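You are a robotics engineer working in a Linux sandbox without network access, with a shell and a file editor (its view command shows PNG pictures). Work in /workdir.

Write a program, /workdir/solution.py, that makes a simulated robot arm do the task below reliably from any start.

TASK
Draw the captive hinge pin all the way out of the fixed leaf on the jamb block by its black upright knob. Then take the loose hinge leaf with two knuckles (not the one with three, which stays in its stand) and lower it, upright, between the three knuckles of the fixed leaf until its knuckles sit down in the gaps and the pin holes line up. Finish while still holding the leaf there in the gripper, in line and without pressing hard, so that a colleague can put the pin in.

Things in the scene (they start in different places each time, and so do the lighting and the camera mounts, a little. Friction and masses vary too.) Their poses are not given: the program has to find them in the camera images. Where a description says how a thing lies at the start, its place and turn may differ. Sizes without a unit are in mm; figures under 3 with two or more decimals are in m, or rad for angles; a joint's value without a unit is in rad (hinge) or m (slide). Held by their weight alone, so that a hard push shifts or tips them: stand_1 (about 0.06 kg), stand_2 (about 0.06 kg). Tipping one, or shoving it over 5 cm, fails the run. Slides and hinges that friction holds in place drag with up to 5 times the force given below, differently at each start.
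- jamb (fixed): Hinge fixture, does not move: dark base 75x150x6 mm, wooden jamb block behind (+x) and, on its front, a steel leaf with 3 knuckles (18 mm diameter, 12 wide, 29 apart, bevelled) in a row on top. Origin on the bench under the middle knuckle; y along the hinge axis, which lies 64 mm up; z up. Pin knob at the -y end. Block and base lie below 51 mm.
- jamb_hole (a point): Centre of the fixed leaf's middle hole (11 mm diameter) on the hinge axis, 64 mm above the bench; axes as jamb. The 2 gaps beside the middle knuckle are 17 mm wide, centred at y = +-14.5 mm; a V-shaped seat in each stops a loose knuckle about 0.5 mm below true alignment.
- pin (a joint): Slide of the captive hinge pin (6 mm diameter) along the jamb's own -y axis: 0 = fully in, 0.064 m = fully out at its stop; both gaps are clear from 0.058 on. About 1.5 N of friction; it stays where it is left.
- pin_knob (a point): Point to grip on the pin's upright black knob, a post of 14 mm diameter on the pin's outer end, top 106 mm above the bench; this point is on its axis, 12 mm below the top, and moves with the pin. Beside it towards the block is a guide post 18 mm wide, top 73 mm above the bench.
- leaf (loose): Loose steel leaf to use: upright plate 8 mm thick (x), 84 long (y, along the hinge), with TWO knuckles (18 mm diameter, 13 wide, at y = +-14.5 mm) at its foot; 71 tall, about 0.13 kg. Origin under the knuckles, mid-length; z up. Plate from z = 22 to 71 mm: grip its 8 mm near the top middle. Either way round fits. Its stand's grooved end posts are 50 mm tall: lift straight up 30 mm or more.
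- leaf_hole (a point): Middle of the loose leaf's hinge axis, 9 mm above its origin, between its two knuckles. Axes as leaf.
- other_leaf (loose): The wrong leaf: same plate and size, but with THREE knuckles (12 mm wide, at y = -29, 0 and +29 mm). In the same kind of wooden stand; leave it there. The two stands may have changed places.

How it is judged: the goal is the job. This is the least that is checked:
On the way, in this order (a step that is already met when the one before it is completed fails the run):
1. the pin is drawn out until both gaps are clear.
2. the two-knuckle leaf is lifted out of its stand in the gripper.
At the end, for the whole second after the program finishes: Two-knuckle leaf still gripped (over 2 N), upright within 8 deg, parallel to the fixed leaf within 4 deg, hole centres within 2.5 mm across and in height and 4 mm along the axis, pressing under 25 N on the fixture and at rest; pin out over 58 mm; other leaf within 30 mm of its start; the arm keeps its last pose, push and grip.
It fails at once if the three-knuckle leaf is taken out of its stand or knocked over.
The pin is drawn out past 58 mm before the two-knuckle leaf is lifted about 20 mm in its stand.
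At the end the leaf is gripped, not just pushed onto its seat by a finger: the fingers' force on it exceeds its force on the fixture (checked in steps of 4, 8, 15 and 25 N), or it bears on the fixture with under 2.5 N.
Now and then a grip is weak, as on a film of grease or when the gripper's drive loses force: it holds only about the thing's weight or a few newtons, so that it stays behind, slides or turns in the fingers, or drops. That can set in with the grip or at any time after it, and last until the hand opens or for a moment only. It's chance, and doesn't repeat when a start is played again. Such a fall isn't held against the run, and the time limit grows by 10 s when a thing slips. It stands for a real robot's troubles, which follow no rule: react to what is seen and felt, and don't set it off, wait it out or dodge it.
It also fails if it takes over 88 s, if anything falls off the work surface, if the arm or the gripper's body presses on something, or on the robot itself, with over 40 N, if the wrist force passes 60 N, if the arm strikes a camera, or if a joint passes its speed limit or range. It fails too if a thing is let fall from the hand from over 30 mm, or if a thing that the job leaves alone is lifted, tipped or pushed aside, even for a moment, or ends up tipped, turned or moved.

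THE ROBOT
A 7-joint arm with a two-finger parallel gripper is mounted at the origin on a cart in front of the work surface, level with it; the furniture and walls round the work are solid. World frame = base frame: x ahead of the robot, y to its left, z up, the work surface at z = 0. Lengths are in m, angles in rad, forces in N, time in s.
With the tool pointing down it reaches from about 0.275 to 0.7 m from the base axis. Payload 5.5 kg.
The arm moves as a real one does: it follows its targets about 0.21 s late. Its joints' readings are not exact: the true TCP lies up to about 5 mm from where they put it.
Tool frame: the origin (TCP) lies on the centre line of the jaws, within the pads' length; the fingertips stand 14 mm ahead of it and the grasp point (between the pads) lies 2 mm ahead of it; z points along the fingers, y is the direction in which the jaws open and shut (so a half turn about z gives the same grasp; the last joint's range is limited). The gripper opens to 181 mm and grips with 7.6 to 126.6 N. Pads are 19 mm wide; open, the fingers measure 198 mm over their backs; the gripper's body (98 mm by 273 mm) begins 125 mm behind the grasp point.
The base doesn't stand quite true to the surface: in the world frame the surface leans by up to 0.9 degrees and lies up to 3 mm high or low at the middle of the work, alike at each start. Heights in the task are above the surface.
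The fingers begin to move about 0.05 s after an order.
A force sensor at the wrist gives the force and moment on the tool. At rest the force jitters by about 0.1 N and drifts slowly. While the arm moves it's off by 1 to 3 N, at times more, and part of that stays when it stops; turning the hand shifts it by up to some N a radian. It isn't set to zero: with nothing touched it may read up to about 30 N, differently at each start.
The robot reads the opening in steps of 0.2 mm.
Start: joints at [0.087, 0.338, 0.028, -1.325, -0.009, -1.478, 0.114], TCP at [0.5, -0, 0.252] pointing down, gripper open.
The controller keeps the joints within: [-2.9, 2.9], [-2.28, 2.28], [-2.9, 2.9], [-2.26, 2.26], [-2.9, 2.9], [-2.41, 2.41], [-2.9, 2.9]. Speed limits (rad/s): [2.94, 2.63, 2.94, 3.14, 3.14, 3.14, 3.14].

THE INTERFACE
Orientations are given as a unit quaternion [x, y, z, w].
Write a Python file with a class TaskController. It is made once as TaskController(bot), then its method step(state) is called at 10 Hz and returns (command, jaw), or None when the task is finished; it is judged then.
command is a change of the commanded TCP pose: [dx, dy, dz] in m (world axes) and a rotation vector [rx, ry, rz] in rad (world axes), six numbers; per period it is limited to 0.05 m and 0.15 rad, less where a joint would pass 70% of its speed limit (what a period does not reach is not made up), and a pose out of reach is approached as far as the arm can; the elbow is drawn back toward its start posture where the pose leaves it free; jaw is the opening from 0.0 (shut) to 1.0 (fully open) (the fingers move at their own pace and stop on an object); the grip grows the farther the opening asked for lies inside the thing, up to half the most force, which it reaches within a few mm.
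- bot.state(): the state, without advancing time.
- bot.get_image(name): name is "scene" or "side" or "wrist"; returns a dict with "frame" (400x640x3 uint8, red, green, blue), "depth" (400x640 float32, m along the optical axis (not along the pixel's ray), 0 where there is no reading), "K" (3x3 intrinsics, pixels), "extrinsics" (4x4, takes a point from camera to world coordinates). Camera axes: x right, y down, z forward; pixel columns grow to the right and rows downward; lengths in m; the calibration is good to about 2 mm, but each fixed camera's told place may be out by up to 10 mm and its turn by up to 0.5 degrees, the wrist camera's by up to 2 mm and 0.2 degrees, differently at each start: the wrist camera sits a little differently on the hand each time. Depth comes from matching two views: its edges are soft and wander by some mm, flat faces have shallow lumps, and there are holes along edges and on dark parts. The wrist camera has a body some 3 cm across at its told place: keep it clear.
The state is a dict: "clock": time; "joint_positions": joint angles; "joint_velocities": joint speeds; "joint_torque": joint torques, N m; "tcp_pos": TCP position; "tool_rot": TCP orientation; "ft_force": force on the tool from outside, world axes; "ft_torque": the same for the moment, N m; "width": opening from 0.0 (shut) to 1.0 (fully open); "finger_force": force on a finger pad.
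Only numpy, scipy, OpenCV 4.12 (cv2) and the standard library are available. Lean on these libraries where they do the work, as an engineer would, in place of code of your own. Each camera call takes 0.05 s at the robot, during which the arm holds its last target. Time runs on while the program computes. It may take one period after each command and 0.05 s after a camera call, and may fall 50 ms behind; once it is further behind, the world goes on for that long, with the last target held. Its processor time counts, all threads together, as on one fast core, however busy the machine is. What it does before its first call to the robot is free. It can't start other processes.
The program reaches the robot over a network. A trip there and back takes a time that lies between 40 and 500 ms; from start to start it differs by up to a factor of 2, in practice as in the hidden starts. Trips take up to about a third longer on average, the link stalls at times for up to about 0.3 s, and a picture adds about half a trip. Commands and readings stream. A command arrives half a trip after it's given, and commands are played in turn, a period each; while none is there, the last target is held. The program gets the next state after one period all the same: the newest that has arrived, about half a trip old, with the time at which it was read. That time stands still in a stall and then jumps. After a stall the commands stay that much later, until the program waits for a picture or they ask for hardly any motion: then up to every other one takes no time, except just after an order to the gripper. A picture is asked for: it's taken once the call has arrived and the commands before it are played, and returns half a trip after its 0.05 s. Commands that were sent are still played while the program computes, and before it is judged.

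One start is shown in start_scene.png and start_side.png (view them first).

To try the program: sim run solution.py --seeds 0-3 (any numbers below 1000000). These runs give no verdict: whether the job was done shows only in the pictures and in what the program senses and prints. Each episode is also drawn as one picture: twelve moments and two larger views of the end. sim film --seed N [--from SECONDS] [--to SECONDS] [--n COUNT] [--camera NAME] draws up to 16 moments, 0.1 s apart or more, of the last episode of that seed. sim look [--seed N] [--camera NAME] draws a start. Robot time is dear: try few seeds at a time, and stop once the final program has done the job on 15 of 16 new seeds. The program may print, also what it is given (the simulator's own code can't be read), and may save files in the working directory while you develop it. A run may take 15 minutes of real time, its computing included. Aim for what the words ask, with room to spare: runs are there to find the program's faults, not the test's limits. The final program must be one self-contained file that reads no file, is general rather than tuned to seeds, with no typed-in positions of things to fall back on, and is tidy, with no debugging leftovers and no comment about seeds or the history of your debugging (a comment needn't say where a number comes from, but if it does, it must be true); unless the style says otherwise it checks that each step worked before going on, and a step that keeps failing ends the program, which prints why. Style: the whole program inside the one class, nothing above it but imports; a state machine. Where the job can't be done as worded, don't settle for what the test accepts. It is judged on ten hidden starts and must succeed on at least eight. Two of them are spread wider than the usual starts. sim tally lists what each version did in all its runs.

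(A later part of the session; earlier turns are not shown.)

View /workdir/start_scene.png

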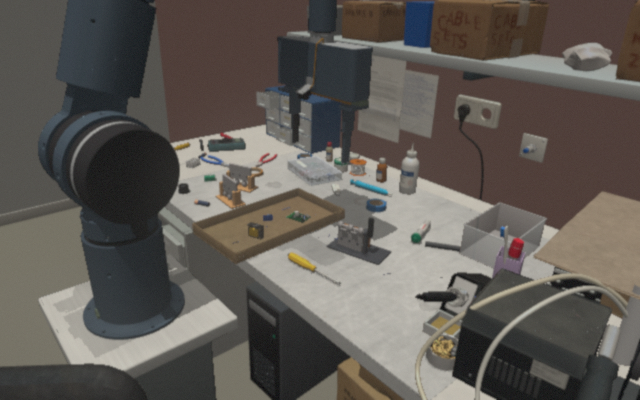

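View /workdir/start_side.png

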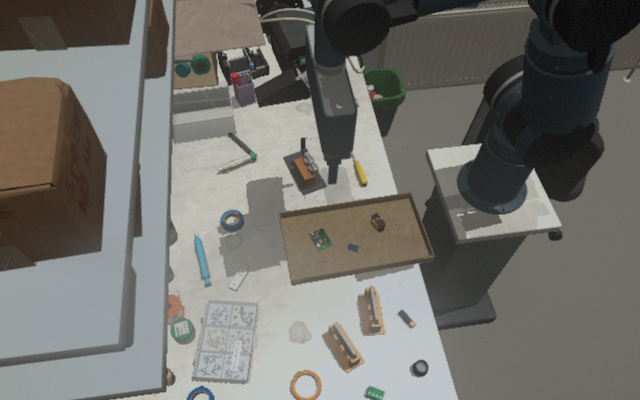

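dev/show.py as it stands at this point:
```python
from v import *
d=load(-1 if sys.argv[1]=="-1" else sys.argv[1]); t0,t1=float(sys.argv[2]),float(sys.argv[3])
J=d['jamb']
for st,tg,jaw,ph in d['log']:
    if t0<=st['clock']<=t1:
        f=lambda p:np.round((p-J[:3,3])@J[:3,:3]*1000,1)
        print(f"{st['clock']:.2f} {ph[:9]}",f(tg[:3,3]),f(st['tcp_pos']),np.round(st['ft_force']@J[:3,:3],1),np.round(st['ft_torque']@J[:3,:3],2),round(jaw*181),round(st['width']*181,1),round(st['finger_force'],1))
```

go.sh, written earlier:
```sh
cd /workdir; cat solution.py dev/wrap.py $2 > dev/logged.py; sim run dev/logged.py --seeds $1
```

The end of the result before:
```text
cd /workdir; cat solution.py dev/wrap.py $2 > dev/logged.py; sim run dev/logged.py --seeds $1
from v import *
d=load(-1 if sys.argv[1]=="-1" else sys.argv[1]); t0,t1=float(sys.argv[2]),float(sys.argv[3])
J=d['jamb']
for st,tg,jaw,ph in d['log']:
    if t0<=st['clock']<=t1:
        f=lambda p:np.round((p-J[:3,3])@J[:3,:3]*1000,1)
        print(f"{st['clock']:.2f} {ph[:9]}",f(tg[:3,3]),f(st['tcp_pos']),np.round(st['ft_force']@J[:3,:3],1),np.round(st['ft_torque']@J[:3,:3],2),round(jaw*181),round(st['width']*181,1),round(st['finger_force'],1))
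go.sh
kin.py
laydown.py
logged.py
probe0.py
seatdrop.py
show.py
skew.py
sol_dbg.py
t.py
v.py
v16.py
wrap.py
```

```bash
cd /workdir && cat dev/wrap.py; sh dev/go.sh 214
```

```text

import pickle as _pk, time as _tm
_Base = TaskController
np.set_printoptions(precision=1,suppress=True,linewidth=200)
class TaskController(_Base):
    def __init__(s, bot):
        s._name=f'/workdir/data/r_{_tm.time():.0f}_{__import__("os").urandom(2).hex()}.pkl'; s._f=open(s._name,'wb'); s._line=[]
        super().__init__(bot); print(s._name)
    def _w(s,*x):
        _pk.dump(x,s._f); s._f.flush()
    def enter(s,p):
        if s.state: print(f"{s.state['clock']:.1f} {p}", *s._line); s._line=[]
        super().enter(p)
    def digest(s, image):
        s._w('im',dict(image, state=s.state, phase=s.phase, attrs={k:getattr(s,k) for k in ('pad_offsets','mount','jamb','leaf','held','jaw','jamb_side','span')}))
        return super().digest(image)
    def find_knob(s,v):
        k=super().find_knob(v); s._line+=['knob',k and round(k*1000,1),'pads',np.array(s.pad_offsets)*1000]; return k
    def count_knuckles(s,v,l):
        k=super().count_knuckles(v,l); s._line+=['knuckles',k]; return k
    def measure_leaf_and_jamb(s):
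        r=super().measure_leaf_and_jamb()
        s._line+=['off',r[0]*1000,'tilt',round(np.degrees(r[1]),1),'held',s.held[:3,3]*1000,round(np.degrees(s.held[2,1]),1)]; return r
    def step(s, st):
        r=super().step(st)
        s._w('log',(st, s.target.copy(), s.jaw, s.phase), s.jamb)
        if r is None: print('end',*s._line,'load',s.unloaded is not None and s.load(),'grip',round(st['finger_force']))
        return r
seed 214: stopped at 88.00 s: out of time (88.0 s)
  peaks (forces smoothed over 0.04 s; joint_speed as a share of its limit): {'wrist_N': 22.18, 'joint_speed': 0.52}
  printed:
    /workdir/data/r_1799216830_b971.pkl
    2.9 inspect_pin
    6.5 draw_pin knob -63.1 pads [1.5 1.5 1.5]
    14.8 inspect_pin
    16.5 choose_leaf knob -115.9 pads [1.5 1.5 1.5 1.5]
    20.8 reach_leaf knuckles 2
    22.6 grasp_leaf
    24.6 lift_leaf
    26.9 carry_leaf
    30.9 align_leaf off [-0.6 -2.1 60.3] tilt 0.2 held [ -0.4  -0.  -13. ] -0.2
    32.8 lower_leaf off [ 0.4 -2.7 28.6] tilt 0.2 held [ -0.2  -0.  -12.9] -0.3
    40.3 regrip_in_seat
    42.3 check_seat
    44.2 align_leaf off [ 0.3 -5.9  0.2] tilt 1.1 held [ -3.   -0.  -12.7] 0.9
    46.4 lower_leaf off [ 0.3 -0.4 28.2] tilt 0.3 held [ -2.9  -0.  -12.5] 0.7
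    57.4 regrip_in_seat
    59.4 check_seat
    61.2 align_leaf off [ 0.3 -5.8 -0.1] tilt 0.6 held [ -7.7  -0.  -10.6] 1.3
    62.8 lower_leaf off [ 0.1 -0.5 28.4] tilt 0.1 held [ -8.1  -0.  -10.6] 1.4
    70.3 regrip_in_seat
    72.5 check_seat
    74.3 align_leaf off [ 0.5 -5.5 -1.3] tilt 2.0 held [-13.2  -0.   -8.5] -0.6
    76.5 lower_leaf off [ 0.1  2.1 29.1] tilt 0.9 held [-12.5  -0.   -9.1] 0.3
    84.6 regrip_in_seat
    86.8 check_seat
    Ready for the pin: holes [ 0.6  0.9 -1. ] mm apart (across, along, up), leaf 1.2 deg off, pressing with 7 N.
    end off [ 0.6  0.9 -1. ] tilt 1.2 held [-16.7  -0.   -8.1] -0.8 load [-4.7 -2.7  4.7] grip 63
seed 214 drawn, picture: /workdir/pics/film_64_214.png
1 run
```

```bash
cd /workdir/dev && python3 show.py -1 30 47 | awk 'NR%2==0'; echo; python3 show.py -1 47 61 | awk 'NR%3==0'
```

```text
30.14 carry_lea [ -0.8  -1.6 171.5] [  2.2  10.3 173.6] [-5.  -9.8 -2.4] [-0.25  0.14 -0.01] 0 7.7 63.3
30.34 align_lea [ -0.7  -1.4 168.2] [ -0.4   0.5 173.1] [-3.8 -9.5 -1.8] [-0.23  0.1  -0.01] 0 7.7 63.3
31.10 align_lea [ -0.2   0.1 150.8] [ -0.5  -1.7 171.9] [-4.1 -9.1 -1.9] [-0.21  0.1  -0.02] 0 7.7 63.3
31.30 align_lea [  0.1   1.  139.6] [ -0.5  -1.8 171.9] [-3.9 -9.  -2. ] [-0.21  0.1  -0.03] 0 7.7 63.3
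31.50 align_lea [  0.1   1.  139.6] [  1.9  -3.  170.4] [-3.2 -9.6 -0.8] [-0.24 -0.   -0.01] 0 7.7 63.3
31.70 align_lea [  0.1   1.  139.6] [ -0.2  -2.4 154.5] [-3.9 -9.3 -2.5] [-0.21  0.15 -0.01] 0 7.7 63.3
31.90 align_lea [  0.1   1.  139.6] [ -0.3   0.3 142.5] [-4.5 -9.5 -2.3] [-0.19  0.11 -0.  ] 0 7.7 63.3
32.10 align_lea [  0.1   1.  139.6] [  0.5   0.7 140.7] [-3.8 -9.4 -1.8] [-0.2   0.1  -0.01] 0 7.7 63.3
32.30 lower_lea [  0.1   1.3 138.7] [  0.5   0.8 140.4] [-3.9 -9.3 -1.7] [-0.2   0.1  -0.02] 8 7.7 63.3
33.03 lower_lea [  0.1   2.7 133.8] [  0.3   0.9 139.9] [-4.  -9.1 -1.6] [-0.19  0.11 -0.02] 8 7.7 63.3
33.23 lower_lea [  0.    3.7 130.7] [  0.3   0.9 139.8] [-3.9 -9.3 -1.6] [-0.2   0.09 -0.  ] 8 7.8 46.7
33.43 lower_lea [  0.    3.7 129.1] [  0.5   1.2 138.8] [-3.9 -9.1 -1.5] [-0.21  0.11 -0.01] 8 8.0 11.1
33.63 lower_lea [  0.    3.7 127.5] [  0.3   2.6 134.5] [-3.9 -9.5 -1.9] [-0.19  0.11 -0.02] 8 8.0 11.1
33.83 lower_lea [  0.    3.7 125.9] [  0.2   3.6 131.4] [-4.  -9.3 -1.9] [-0.2  0.1 -0. ] 8 8.0 11.1
34.03 lower_lea [  0.    3.7 124.3] [  0.3   3.5 129.8] [-3.8 -9.4 -1.4] [-0.21  0.1  -0.02] 8 8.0 11.1
34.23 lower_lea [  0.    3.7 122.7] [  0.2   3.4 128.1] [-3.9 -9.4 -2.2] [-0.18  0.1  -0.01] 8 8.0 11.1
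34.43 lower_lea [  0.    3.7 121.1] [  0.2   3.4 126.6] [-4.  -9.5 -1.8] [-0.24  0.11 -0.02] 8 8.0 11.2
34.63 lower_lea [  0.5   3.2 125.9] [  0.7   2.9 125.3] [ -2.8 -13.4   4.6] [-1.37 -0.22 -0.01] 8 8.0 11.2
34.83 lower_lea [  0.5   3.2 125.9] [  0.1   3.2 123.4] [ -4.2 -12.6  -1.4] [-1.25  0.07  0.01] 8 8.0 11.2
35.03 lower_lea [  0.5   3.2 125.9] [  0.    3.6 122.2] [ -4.  -12.6  -1.3] [-1.28  0.09 -0.01] 8 8.0 11.2
35.23 lower_lea [  0.5   3.2 125.9] [ -2.1   4.7 122.3] [ -3.8 -12.5  -2.5] [-1.22  0.02 -0.  ] 8 8.0 11.1
35.43 lower_lea [  0.5   3.2 125.9] [ -0.7   4.1 124. ] [-3.4 -9.  -1.9] [-0.21  0.08 -0.01] 8 8.0 11.2
35.63 lower_lea [  0.5   3.2 125.9] [  0.    3.7 124.7] [-3.9 -9.3 -1.9] [-0.2   0.09 -0.01] 8 8.0 11.2
35.83 lower_lea [  0.5   3.2 125.9] [  0.7   3.4 125.9] [-3.9 -9.4 -2.2] [-0.2   0.09 -0.01] 8 8.0 11.2
36.03 lower_lea [  0.5   3.2 125.9] [  0.9   3.3 126.2] [-4.2 -9.4 -2.2] [-0.19  0.09 -0.01] 8 8.0 11.2
36.23 lower_lea [  0.5   3.2 124.3] [  0.9   3.3 126.3] [-4.1 -9.4 -2. ] [-0.19  0.1  -0.01] 8 8.0 11.2
36.43 lower_lea [  0.5   3.2 122.7] [  1.    3.3 126.3] [-4.1 -9.4 -2.1] [-0.18  0.11 -0.01] 8 8.0 11.2
36.63 lower_lea [  0.5   3.2 121.1] [  1.    3.3 126.3] [-4.  -9.2 -2.1] [-0.19  0.12 -0.  ] 8 8.0 11.2
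36.83 lower_lea [  0.5   3.2 119.5] [  1.    3.3 126.3] [-4.1 -9.2 -2.1] [-0.19  0.11 -0.01] 8 8.0 11.2
37.02 lower_lea [  0.5   3.2 117.9] [  2.5   1.6 126.4] [-4.  -9.4 -1.9] [-0.2   0.13 -0.02] 8 8.0 11.1
37.23 lower_lea [  0.5   3.2 116.3] [  2.6   1.4 124.6] [-3.6 -9.3 -1.6] [-0.18  0.12 -0.02] 8 8.0 11.1
37.43 lower_lea [  0.5   3.2 115. ] [  1.5   3.  120.7] [-3.8 -9.3 -1.8] [-0.18  0.1  -0.02] 8 8.0 11.1
37.63 lower_lea [  0.5   3.2 114.1] [  0.8   2.8 118.8] [-4.  -9.7 -2. ] [-0.2   0.11 -0.  ] 8 8.0 11.2
37.83 lower_lea [  0.5   3.2 113.4] [  0.8   2.9 117.1] [-3.8 -9.2 -2. ] [-0.2   0.09 -0.02] 8 8.0 11.2
38.02 lower_lea [  0.5   3.2 112.9] [  1.    3.3 115.7] [-3.7 -9.1 -1.6] [-0.2   0.11 -0.  ] 8 8.0 11.2
38.23 lower_lea [  0.5   3.2 112.6] [  0.9   3.2 114.7] [-4.  -9.5 -1.8] [-0.19  0.11 -0.01] 8 8.0 11.2
38.43 lower_lea [  0.5   3.2 112.3] [  0.7   2.9 114. ] [-4.2 -9.2 -1.7] [-0.19  0.12 -0.01] 8 8.0 11.2
38.63 lower_lea [  0.5   3.2 112.1] [  0.7   2.9 113.5] [-4.  -9.6 -2.1] [-0.2   0.1  -0.02] 8 8.0 11.2
38.83 lower_lea [  0.5   3.2 111.9] [  0.8   3.  113.1] [-4.1 -9.2 -1.7] [-0.2   0.11 -0.01] 8 8.0 11.2
39.03 lower_lea [  0.5   3.2 111.7] [  0.8   3.2 112.8] [-5.2 -9.6 -0.6] [-0.28  0.52 -0.  ] 8 8.0 11.1
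39.23 lower_lea [  0.5   3.2 111.5] [  0.7   3.4 112.6] [-5.5 -8.8  0.6] [-0.07  0.72  0.01] 8 8.0 11.1
39.43 lower_lea [  0.5   3.2 111.3] [  0.5   2.8 112.4] [-5.9 -9.   1.1] [-0.09  0.7   0.02] 8 8.0 11.1
39.63 lower_lea [  0.5   2.8 112.4] [  0.5   2.9 112.3] [-6.7 -9.8  2.5] [-0.34  1.1   0.03] 8 8.0 11.3
39.83 lower_lea [  0.5   2.8 112.4] [  0.6   3.1 112.1] [ -8.3 -10.1   4.5] [-0.4   1.52  0.03] 8 8.0 12.1
40.03 lower_lea [  0.5   2.8 112.4] [  0.6   3.1 112. ] [ -8.5 -10.1   5.2] [-0.34  1.64  0.04] 8 8.0 12.4
40.23 lower_lea [  0.6   3.1 112. ] [  0.6   3.1 112. ] [-8.4 -9.9  5.1] [-0.33  1.65  0.04] 8 8.0 12.4
40.43 regrip_in [  0.6   3.1 112. ] [  0.6   3.1 112. ] [ -8.5 -10.    5.3] [-0.34  1.64  0.06] 10 8.0 12.3
40.63 regrip_in [  0.6   3.1 112. ] [  0.6   3.1 112. ] [-8.6 -9.9  5.2] [-0.32  1.63  0.04] 10 8.0 12.3
40.83 regrip_in [  0.6   3.1 112. ] [  0.7   3.1 111.9] [-3.8 -9.1 -0.3] [-0.18  0.08 -0.01] 10 9.8 0.0
41.03 regrip_in [  0.6   3.1 112. ] [  0.7   3.1 111.9] [-3.6 -9.3 -0.6] [-0.2   0.1  -0.02] 10 10.0 0.0
41.23 regrip_in [  0.6   3.1 112. ] [  0.8   3.4 111.9] [-3.6 -9.3 -0.7] [-0.19  0.1  -0.02] 10 10.0 0.0
41.43 regrip_in [  0.6   3.1 112. ] [  0.8   3.4 111.9] [-3.9 -9.4 -0.4] [-0.21  0.1  -0.01] 9 10.0 0.0
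41.63 regrip_in [  0.6   3.1 112. ] [  0.7   3.3 111.9] [-3.7 -9.2 -0.2] [-0.2   0.09 -0.01] 7 10.0 0.0
41.83 regrip_in [  0.6   3.1 112. ] [  0.4   3.  112. ] [-3.6 -9.1 -0.5] [-0.17  0.07 -0.01] 0 9.6 0.1
42.02 regrip_in [  0.6   3.1 112. ] [  0.3   3.  112. ] [-8.  -8.9  1. ] [-0.17  1.39 -0.02] 0 8.0 18.8
42.23 regrip_in [  0.2   3.1 112. ] [  0.2   3.1 112. ] [ -6.3 -10.2   0.8] [-0.43  0.89 -0.  ] 0 7.7 63.2
42.97 check_sea [  0.2   3.1 112. ] [  0.5   3.1 112.2] [-7.5 -9.8  0.9] [-0.38  1.27 -0.02] 0 7.7 63.2
43.17 check_sea [  0.2   3.1 112. ] [  0.5   3.1 112.2] [ -7.9 -10.4   2. ] [-0.54  1.44 -0.02] 0 7.7 63.2
43.37 check_sea [  0.2   3.1 115.5] [  0.6   3.1 112.2] [ -8.  -10.5   1.9] [-0.54  1.44 -0.02] 0 7.7 63.2
43.57 check_sea [  0.2   3.1 123.6] [  0.6   3.1 112.2] [ -8.  -10.4   1.8] [-0.55  1.45 -0.02] 0 7.7 63.2
43.77 check_sea [  0.2   3.1 132.7] [  0.6   3.1 112.2] [ -8.  -10.3   1.8] [-0.53  1.45 -0.02] 0 7.7 63.2
43.97 check_sea [  0.2   3.1 139. ] [ -0.6   3.9 113.7] [-4.1 -9.1 -2.6] [-0.18  0.11 -0.02] 0 7.7 63.2
44.17 align_lea [  0.1   5.6 139.9] [  0.3   3.6 122.5] [-4.1 -8.7 -1.8] [-0.19  0.1  -0.01] 0 7.7 63.2
44.36 align_lea [ -0.1   8.  139.9] [  0.6   3.6 131.5] [-3.3 -9.5 -2.6] [-0.1   0.06 -0.01] 0 7.7 63.2
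44.57 align_lea [ -0.1   8.  139.9] [  0.5   3.1 138.2] [-3.9 -8.9 -2.2] [-0.2   0.1  -0.01] 0 7.7 63.2
44.77 align_lea [ -0.1   8.  139.9] [ -0.5   3.4 140.7] [-4.5 -9.6 -2.1] [-0.26  0.13 -0.  ] 0 7.7 63.2
44.97 align_lea [ -0.1   8.  139.9] [  0.    6.2 141.3] [-4.1 -9.  -1.8] [-0.22  0.1  -0.01] 0 7.7 63.2
45.17 align_lea [ -0.1   8.  139.9] [  0.2   7.3 141.3] [-4.  -9.3 -2.2] [-0.23  0.11 -0.  ] 0 7.7 63.2
45.37 align_lea [ -0.1   8.  139.9] [  0.4   7.7 141.2] [-4.2 -9.5 -2.2] [-0.23  0.11 -0.01] 0 7.7 63.2
45.57 align_lea [ -0.1   8.  139.9] [  0.5   7.7 141.2] [-4.  -9.3 -2.1] [-0.23  0.11 -0.01] 0 7.7 63.2
45.77 align_lea [ -0.1   8.  139.9] [  0.4   7.8 140.9] [-4.1 -9.4 -1.9] [-0.23  0.1  -0.  ] 0 7.7 63.2
46.50 lower_lea [ -0.    8.2 136.8] [  0.4   8.  140.4] [-3.9 -9.4 -2.4] [-0.25  0.1  -0.  ] 8 7.7 63.2
46.70 lower_lea [  0.    8.5 132. ] [  0.4   8.  140.4] [-4.2 -9.3 -2.3] [-0.24  0.1  -0.01] 8 7.7 63.2
46.90 lower_lea [  0.1   8.6 130.3] [  0.4   8.  140.4] [-4.  -9.2 -2.5] [-0.23  0.11 -0.  ] 8 8.0 11.2

47.19 lower_lea [  0.1   8.6 127.9] [  2.    7.  137.2] [-3.9 -9.1 -1.6] [-0.23  0.09 -0.01] 8 8.0 11.1
47.50 lower_lea [  0.1   8.6 125.5] [  1.2   9.3 131.1] [-3.7 -9.5 -2.2] [-0.23  0.09 -0.01] 8 8.0 11.1
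47.80 lower_lea [  1.5   9.7 130.3] [  1.7   9.1 128.8] [ -3.2 -12.3   4.2] [-1.26 -0.21 -0.  ] 8 8.0 11.2
48.10 lower_lea [  1.5   9.7 130.3] [  1.6   8.4 127.3] [ -3.  -14.    6.3] [-1.69 -0.15 -0.02] 8 8.0 11.1
48.40 lower_lea [  1.5   9.7 130.3] [  0.9   9.9 127.3] [ -1.2 -13.6   3.7] [-1.48 -0.73 -0.03] 8 8.0 11.6
48.70 lower_lea [  1.5   9.7 130.3] [ -0.1  10.3 128.4] [-3.8 -9.4 -2.2] [-0.24  0.09 -0.01] 8 8.0 11.2
49.00 lower_lea [  1.5   9.7 130.3] [  1.    9.8 129.3] [-3.9 -9.6 -2.2] [-0.23  0.1  -0.01] 8 8.0 11.2
49.30 lower_lea [  1.5   9.7 130.3] [  1.8   9.7 130.6] [-3.9 -9.1 -2. ] [-0.24  0.1  -0.01] 8 8.0 11.2
49.59 lower_lea [  1.5   9.7 128.7] [  1.8   9.7 130.7] [-3.8 -9.1 -2.2] [-0.22  0.12 -0.01] 8 8.0 11.2
49.90 lower_lea [  1.5   9.7 126.3] [  1.9   9.7 130.7] [-3.8 -9.4 -2. ] [-0.22  0.11 -0.  ] 8 8.0 11.2
50.20 lower_lea [  1.5   9.7 123.9] [  1.9   9.7 130.7] [-4.  -9.2 -1.9] [-0.22  0.1  -0.01] 8 8.0 11.2
50.50 lower_lea [  1.5   9.7 121.5] [  4.9   8.1 130.5] [-3.5 -9.5 -2.2] [-0.25  0.06 -0.01] 8 8.0 11.2
50.80 lower_lea [  1.5   9.7 119.1] [  2.6   9.2 125.3] [ -3.9 -10.9  -1.9] [-0.73  0.1  -0.  ] 8 8.0 11.2
51.10 lower_lea [  1.5   9.7 116.7] [  1.7   8.9 122.4] [ -3.8 -10.8  -1.6] [-0.77  0.12 -0.01] 8 8.0 11.2
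51.40 lower_lea [  1.5   9.7 114.9] [  1.8   9.  119.9] [ -4.1 -12.8  -1.7] [-1.39  0.13  0.02] 8 8.0 11.2
51.70 lower_lea [  1.5   9.7 113.8] [  1.7   9.3 117.4] [ -3.9 -13.4  -0.6] [-1.51  0.1   0.01] 8 8.0 11.2
52.00 lower_lea [  1.5   9.7 113.2] [  1.8   9.6 115.6] [ -4.1 -13.5  -0.7] [-1.59  0.13  0.02] 8 8.0 11.2
52.30 lower_lea [  1.5   9.7 112.8] [  1.7   9.5 114.4] [ -4.7 -13.4   0.4] [-1.45  0.28  0.01] 8 8.0 11.1
52.60 lower_lea [  1.6   9.5 114.2] [  1.4   9.5 113.8] [ -7.  -13.4   4.3] [-1.49  1.11  0.04] 8 8.0 11.3
52.89 lower_lea [  1.6   9.5 114.2] [  1.2   9.5 113.5] [ -7.6 -12.9   4.3] [-1.37  1.26  0.04] 8 8.0 11.6
53.20 lower_lea [  0.7   8.6 114.2] [  1.2   9.5 113.5] [ -7.3 -12.9   4.4] [-1.36  1.27  0.04] 8 8.0 11.6
53.50 lower_lea [  0.7   8.6 114.2] [  1.2   9.5 113.5] [ -7.3 -13.2   4.2] [-1.36  1.25  0.04] 8 8.0 11.6
53.79 lower_lea [  0.7   8.6 114.2] [  1.2   9.5 113.5] [ -7.3 -13.1   4.1] [-1.37  1.26  0.03] 8 8.0 11.5
54.10 lower_lea [  1.2   9.5 113.5] [  1.2   9.5 113.5] [ -7.2 -12.9   4. ] [-1.37  1.25  0.03] 8 8.0 11.5
54.40 lower_lea [  1.2   9.5 113.5] [  1.2   9.5 113.5] [ -7.3 -13.    4. ] [-1.38  1.25  0.04] 8 8.0 11.5
54.70 lower_lea [  0.4   8.6 113.5] [  1.2   9.5 113.5] [ -7.4 -13.1   4. ] [-1.38  1.26  0.04] 8 8.0 11.5
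55.00 lower_lea [  0.4   8.6 113.5] [  1.2   9.5 113.5] [ -7.4 -13.1   3.9] [-1.38  1.26  0.04] 8 8.0 11.5
55.30 lower_lea [  0.4   8.6 113.5] [  1.    9.4 113.5] [ -5.9 -12.7   1.5] [-1.3   0.76  0.03] 8 8.0 11.1
55.60 lower_lea [  1.    9.4 113.5] [  1.    9.4 113.5] [ -6.  -12.8   1.8] [-1.3   0.76  0.02] 8 8.0 11.1
55.90 lower_lea [  1.    9.4 113.5] [  1.    9.4 113.5] [ -6.1 -12.7   1.4] [-1.29  0.77  0.01] 8 8.0 11.1
56.20 lower_lea [  1.    9.4 113.5] [  0.9   9.3 113.5] [ -5.4 -11.5   0.8] [-0.86  0.62  0.01] 8 8.0 11.1
56.50 lower_lea [  0.3   8.4 113.5] [  0.9   9.3 113.5] [ -5.4 -11.5   0.8] [-0.85  0.62  0.01] 8 8.0 11.1
56.80 lower_lea [  0.3   8.4 113.5] [  0.9   9.3 113.5] [ -5.7 -11.2   0.6] [-0.85  0.66  0.03] 8 8.0 11.1
57.10 lower_lea [  0.3   8.4 113.5] [  0.6   8.8 113.4] [-4.4 -9.3 -1.8] [-0.2   0.2  -0.01] 8 8.0 11.2
57.40 regrip_in [  0.5   8.7 113.4] [  0.5   8.7 113.4] [-3.9 -9.4 -1.9] [-0.22  0.14 -0.01] 10 8.0 11.2
57.70 regrip_in [  0.5   8.7 113.4] [  0.5   8.6 113.4] [-4.  -9.3 -1.8] [-0.22  0.12 -0.  ] 10 8.0 11.2
58.00 regrip_in [  0.5   8.7 113.4] [  0.5   8.6 113.5] [-3.8 -9.4 -0.4] [-0.24  0.1  -0.01] 10 10.0 0.0
58.30 regrip_in [  0.5   8.7 113.4] [  0.7   8.5 113.9] [-3.7 -9.4 -0.2] [-0.23  0.1   0.  ] 10 10.0 0.0
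58.59 regrip_in [  0.5   8.7 113.4] [  0.7   8.5 113.9] [-3.6 -9.2 -0.5] [-0.24  0.11 -0.  ] 8 10.0 0.0
58.90 regrip_in [  0.5   8.7 113.4] [  0.7   8.5 113.9] [-3.9 -9.3 -0.5] [-0.23  0.08 -0.01] 0 9.6 0.1
59.20 regrip_in [  0.5   8.7 113.4] [  0.2   8.1 114. ] [-5.7 -8.8  0.2] [-0.04  0.75 -0.01] 0 7.7 63.2
60.03 check_sea [  0.2   8.1 114. ] [  0.1   8.1 114. ] [-4.7 -9.4 -1.1] [-0.28  0.35 -0.  ] 0 7.7 63.2
60.33 check_sea [  0.2   8.1 115. ] [ -0.1   8.3 114. ] [-2.7 -9.2 -1.3] [-0.3  -0.3   0.01] 0 7.7 63.2
60.63 check_sea [  0.2   8.1 125.7] [  0.3   8.1 114.4] [-3.8 -9.2 -2.3] [-0.21  0.09  0.  ] 0 7.7 63.2
60.93 check_sea [  0.2   8.1 138.5] [  0.1   8.2 115.5] [-4.  -9.  -2.2] [-0.2  0.1 -0. ] 0 7.7 63.2
```

```bash
cd /workdir/dev && cat v.py t.py; ls -la ../data | wc -l; python3 - <<'E'
from v import *
d=load(-1)
ims=[i for i in d['ims']] if 'ims' in d else None
print(d.keys())
E
```

```text
import numpy as np,cv2,pickle,glob,sys
def cloud(im):
    K=im['K'];T=im['extrinsics'];d=im['depth']
    v,u=np.mgrid[:400,:640]
    P=np.stack([(u-K[0,2])/K[0,0]*d,(v-K[1,2])/K[1,1]*d,d],-1)
    return P@T[:3,:3].T+T[:3,3]
def hm(im,lo=-.01,hi=.11):
    z=cloud(im)[...,2]
    c=cv2.applyColorMap(np.clip((z-lo)/(hi-lo)*255,0,255).astype('u1'),cv2.COLORMAP_TURBO); c[im['depth']==0]=0
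    return c
from scipy.spatial.transform import Rotation as Rot
def plane(im):
    P=cloud(im)[::3,::3][im['depth'][::3,::3]>0]; P=P[np.abs(P[:,2])<.02]
    A=np.c_[P[:,:2],np.ones(len(P))]; c=np.array([0,0,np.median(P[:,2])])
    for t in (.006,.004,.003,.002,.0015,.0015,.0015):
        m=np.abs(A@c-P[:,2])<t; c=np.linalg.lstsq(A[m],P[m,2],rcond=None)[0]
    return c,m.mean()
def frame(c,x,y,yaw):
    n=np.array([-c[0],-c[1],1]);n/=np.linalg.norm(n)
    e=np.array([np.cos(yaw),np.sin(yaw),0]);e-=n*(e@n);e/=np.linalg.norm(e)
    T=np.eye(4);T[:3,:3]=np.c_[e,np.cross(n,e),n];T[:3,3]=[x,y,c@[x,y,1]];return T
def ortho(im,T,z,xr,yr,s=5,src=None,gain=1):
    xs=np.arange(xr[1],xr[0],-1/s);ys=np.arange(yr[1],yr[0],-1/s)
    X,Y=np.meshgrid(xs,ys,indexing='ij')
    M=np.linalg.inv(im['extrinsics'])@T
    p=np.stack([X,Y,X*0+z],-1)/1000@M[:3,:3].T+M[:3,3]; p=p@im['K'].T
    src=im['frame'][...,::-1] if src is None else src
    o=cv2.remap(np.clip(src*float(gain),0,255).astype('u1'),(p[...,0]/p[...,2]).astype('f4'),(p[...,1]/p[...,2]).astype('f4'),cv2.INTER_CUBIC)
    for x in range(int(np.ceil(xr[0]/10))*10,xr[1],10):
        r=int((xr[1]-x)*s);cv2.putText(o,str(x),(0,r),0,.35,(0,255,255))
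        for y in range(int(np.ceil(yr[0]/10))*10,yr[1],10):
            c=int((yr[1]-y)*s);cv2.circle(o,(c,r),1,(0,255,0) if x*y else (0,0,255),-1);cv2.putText(o,str(y),(c-8,10),0,.35,(0,255,255))
    return o
sys.path.insert(0,'/workdir')
def ctl():
    from solution import TaskController
    return TaskController(None)
def dig(c,im):
    c.state=im['state']; c.camera_shift=im.get('shift',np.zeros(3)).copy(); c.target=c.tool(); return c.digest(im)
def load(k=-1):
    return pickle.load(open(sorted(glob.glob('/workdir/data/r_*'))[k],'rb'))
np.set_printoptions(precision=4,suppress=True,linewidth=200)
def load(k=-1):
    f=open(sorted(glob.glob('/workdir/data/r_*'))[k] if isinstance(k,int) else glob.glob(f'/workdir/data/r_*{k}*')[0],'rb');d=dict(ims=[],log=[])
    while True:
        try:x=pickle.load(f)
        except EOFError:return d
        if isinstance(x,dict):return x
        if x[0]=='im':d['ims'].append(x[1])
        else:d['log'].append(x[1]);d['jamb']=x[2]
def dig(c,im):
    c.state=im['state']
    for k,x in im['attrs'].items(): setattr(c,k,list(x) if isinstance(x,list) else x)
    c.target=c.tool(); return c.digest(im)
from v import *
from sol_dbg import TaskController as C
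for k in ('aeb1','6c94','12b1','ba3e','8a62','cece','7f0c','592a'):
    print('\n',k,end='')
    for i in load(k)['ims']:
        c=C(None);c.span=.008;v=dig(c,i);h=v['height'];w=v['wood']
        if i['phase']=='inspect_pin':
            J=c.fit_jamb(v,c.find_jamb(v));c.jamb=J;c.find_knob(v)
            print(' bench',np.percentile(w[abs(h)<.001],[10,80]).round(2),'block',np.percentile(w[abs(h-.049)<.001],25).round(2),end='\n     ')
        if i['phase']=='choose_leaf':
            L=min(c.find_leaves(v),key=lambda l:np.linalg.norm(l[:2,3]-v['camera'][:2,3]));c.count_knuckles(v,c.fit_leaf(v,L))
        if i['phase'] in('carry_leaf','check_seat'): c.fit_jamb(v,c.jamb)
29
dict_keys(['ims', 'log', 'jamb'])
```

```bash
cd /workdir/dev && python3 - <<'E'
from v import *
d=load(-1)
J0=None;tiles=[]
for im in d['ims']:
    c=ctl();v=dig(c,im)
    if im['phase'] in('survey','choose_leaf'):continue
    g=c.find_jamb(v) if im['phase']=='inspect_pin' else c.jamb
    J=c.fit_jamb(v,g)
    if J0 is None:J0=J
    print(im['phase'],round(im['state']['clock'],1),c.local(J0,J[:3,3])*1000)
    if len(tiles)<6: tiles.append(ortho(im,J,.006,(-40,60),(-20,90),s=4,gain=1.6))
cv2.imwrite('/tmp/a.png',np.vstack([np.hstack(tiles[:3]),np.hstack(tiles[3:])]))
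E
```

View /tmp/a.png

```text
inspect_pin 6.5 [0. 0. 0.]
inspect_pin 16.5 [-0.071   0.042  -0.0065]
carry_leaf 30.9 [1.0981 2.4781 0.5845]
align_leaf 32.8 [1.0362 5.4311 0.5348]
check_seat 42.9 [0.9189 6.7728 0.478 ]
align_leaf 46.4 [1.0795 7.3543 0.5776]
check_seat 59.9 [0.9291 7.2572 0.5314]
align_leaf 62.8 [1.0969 7.1056 0.6203]
check_seat 73.0 [0.9546 9.2641 0.5253]
Traceback (most recent call last):
  File "<stdin>", line 10, in <module>
TypeError: 'NoneType' object is not subscriptable
```

```text
The path /tmp/a.png does not exist. Please provide a valid path.
```

```bash
cd /workdir/dev && python3 - <<'E'
from v import *
d=load(-1)
J0=None;tiles=[]
for im in d['ims']:
    c=ctl();v=dig(c,im)
    if im['phase'] in('survey','choose_leaf'):continue
    if J0 is None:J0=c.fit_jamb(v,c.find_jamb(v))
    if len(tiles)<6: tiles.append(ortho(im,J0,.006,(-40,60),(-20,90),s=4,gain=1.6))
    if im['phase']=='check_seat' and len(tiles)==5: cv2.imwrite('/tmp/b.png',cv2.resize(im['frame'][100:300,200:400,::-1],None,fx=4,fy=4,interpolation=cv2.INTER_NEAREST))
cv2.imwrite('/tmp/a.png',np.vstack([np.hstack(tiles[:3]),np.hstack(tiles[3:])]))
E
```

View /tmp/a.png

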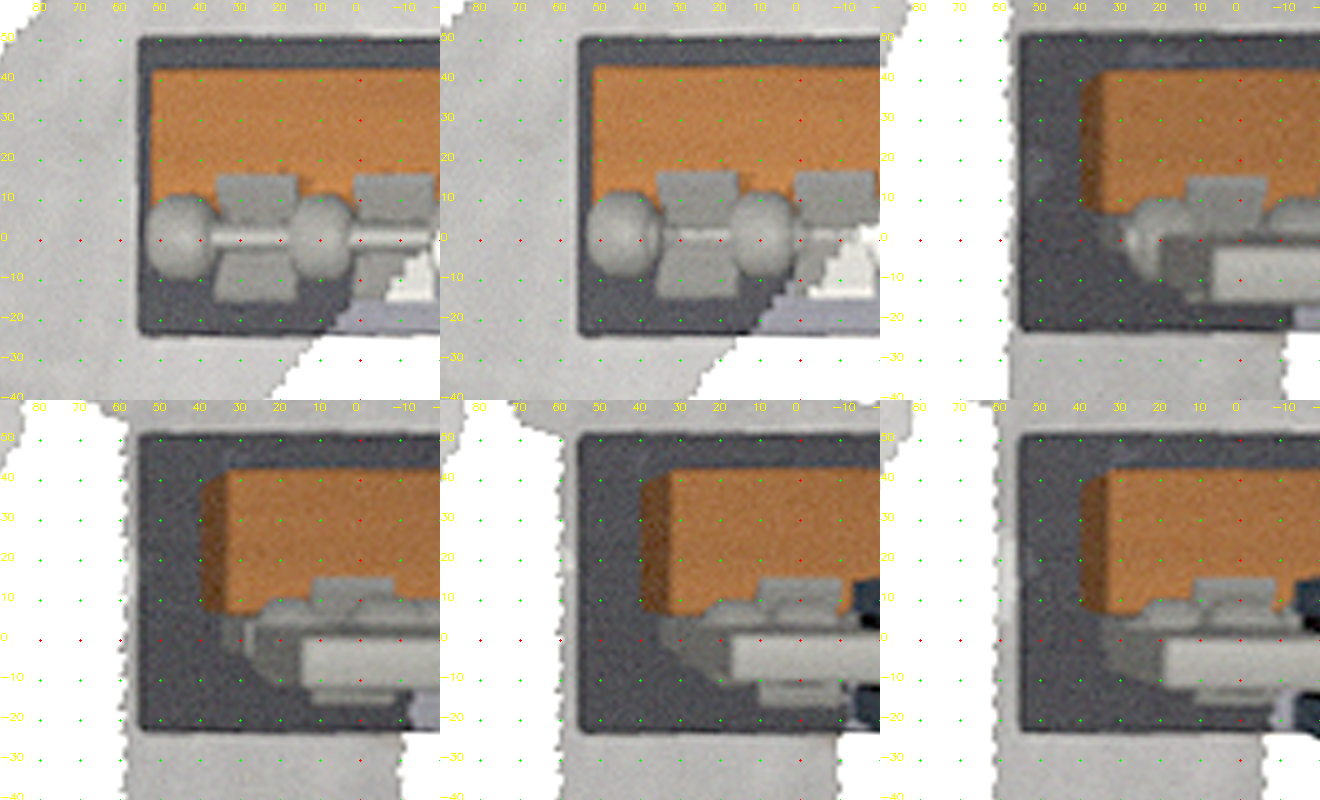

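```bash
cd /workdir/dev && cp ../solution.py v17.py && cat > e1.py <<'E'
from v import *
import os
for k,f in enumerate(sorted(glob.glob('/workdir/data/r_*'))):
    try:d=load(k)
    except Exception as e: print(k,'bad');continue
    if not d.get('ims') or 'attrs' not in d['ims'][0]: continue
    J0=None;out=[]
    for im in d['ims']:
        if im['phase'] not in('inspect_pin','carry_leaf','align_leaf','check_seat'):continue
        c=ctl();v=dig(c,im)
        if im['phase']=='inspect_pin':
            g=c.find_jamb(v)
            if g is None: out.append('noguess');g=c.jamb
            J0=c.fit_jamb(v,g); out.append('g'+str(np.round(c.local(J0,g[:3,3])[:2]*1000,1)))
        else:
            J=c.fit_jamb(v,J0)
            out.append(im['phase'][:2]+(str(np.round(c.local(J0,J[:3,3])[:2]*1000,1)) if J is not None else 'None'))
    print(f[-8:-4],*out)
E
python3 e1.py
```

```text
e710 g[0.6 1.3]
9c60 g[0.6 1.3] g[0.9 1.3] ca[1.  2.5] al[0.9 2.9] ch[0.7 2.5] al[0.8 2.6] ch[ 0.6 -1.6] al[0.8 2.6] ch[ 0.7 -1.3]
12b1 g[0.3 1. ] g[0.7 0.7] ca[1.1 1.8] al[1.  1.6] ch[1.  1.9] ch[0.9 1.9]
6c94 g[0.7 1.3] g[0.8 0.7] ca[1.4 2. ] al[1.4 1.9] ch[1.4 2.1]
aeb1 g[0.6 1.3] g[0.7 0.9] ca[1.  2.6] al[0.9 2.3] ch[ 0.7 -0.7] ch[ 0.7 -0.8]
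ba3e g[0.7 0.6] g[0.8 1. ] ca[0.8 1.9] al[0.6 1.6] ch[0.5 2. ] ch[0.5 1.9]
8a62 g[0.  1.2] g[0.8 1.1] ca[1.  1.5] al[1.  1.8] ch[1.  1.8] ch[1.  1.8]
cece g[0.4 1.1] g[0.5 0.5] ca[1.3 2.3] al[1.2 2. ] ch[1.  2.3] ch[1.  2.2]
2747 g[0.  1.2] g[0.8 1.1]
b442 g[0.4 0.8] g[0.7 0.8]
3b16 g[0.  1.2] g[0.8 1.1]
835b g[0.6 1.3] g[0.7 0.7] ch[0.5 0.9] al[4.1 0.2] ch[4.3 0.2]
efa0 g[0.6 1.3] g[0.7 0.7] ch[ 3.9 -0. ] ch[ 4. -0.] ch[ 3.9 -0. ]
f3bf g[0.6 1.4] g[0.8 1.4]
1a72 g[0.6 1.4] g[0.7 0.9] ch[1.6 1.8]
a6dd g[0.6 1.3] g[0.7 0.7] ch[ 4. -0.] ch[ 4. -0.] ch[4. 0.]
b96a g[0.6 1.4] g[0.7 0.9] ch[1.7 1.9]
2e6c g[0.6 1.3] g[0.7 0.7]
2047 g[0.6 1.3] g[0.7 0.7] ch[3.6 0. ] al[ 3.1 -0.3] chNone
7f0c g[0.  0.1] g[ 0.  -0.2] ca[-0.6 -0.7] ca[-0.6 -0. ] ca[-0.6 -0.2] al[-0.2  1.2] al[-0.2  1. ] ch[-0.1  1.6] ch[-0.2  1.5] ch[-0.1  1.6]
592a g[0.3 1. ] g[0.4 1.2] ca[1.2 1.3] al[1.2 1.4] ch[1.1 1.3]
1734 g[0.3 0.2] g[0.7 0.4] ca[1.3 1.3] al[1.2 1.2] ch[1.2 1.2] ch[1.2 1.2]
475f g[0.3 0.2] g[0.7 0.4] ca[1.3 1.3] al[1.2 1.2] ch[1.2 1.3] ch[1.1 1. ]
b6a8 g[0.5 1. ] g[0.6 1.4] ca[1.1 1.7] al[0.9 1.6] ch[0.7 1.5]
b971 g[0.7 0.9] g[0.6 0.6] ca[1.2 2.4] al[1.1 5.5] ch[1.  1.9] al[1.1 1.6] ch[1.  1.9] al[1.1 1.9] ch[1.  1.7] al[1.3 2.2] al[1.3 2.2] ch[1.1 1.9]
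```

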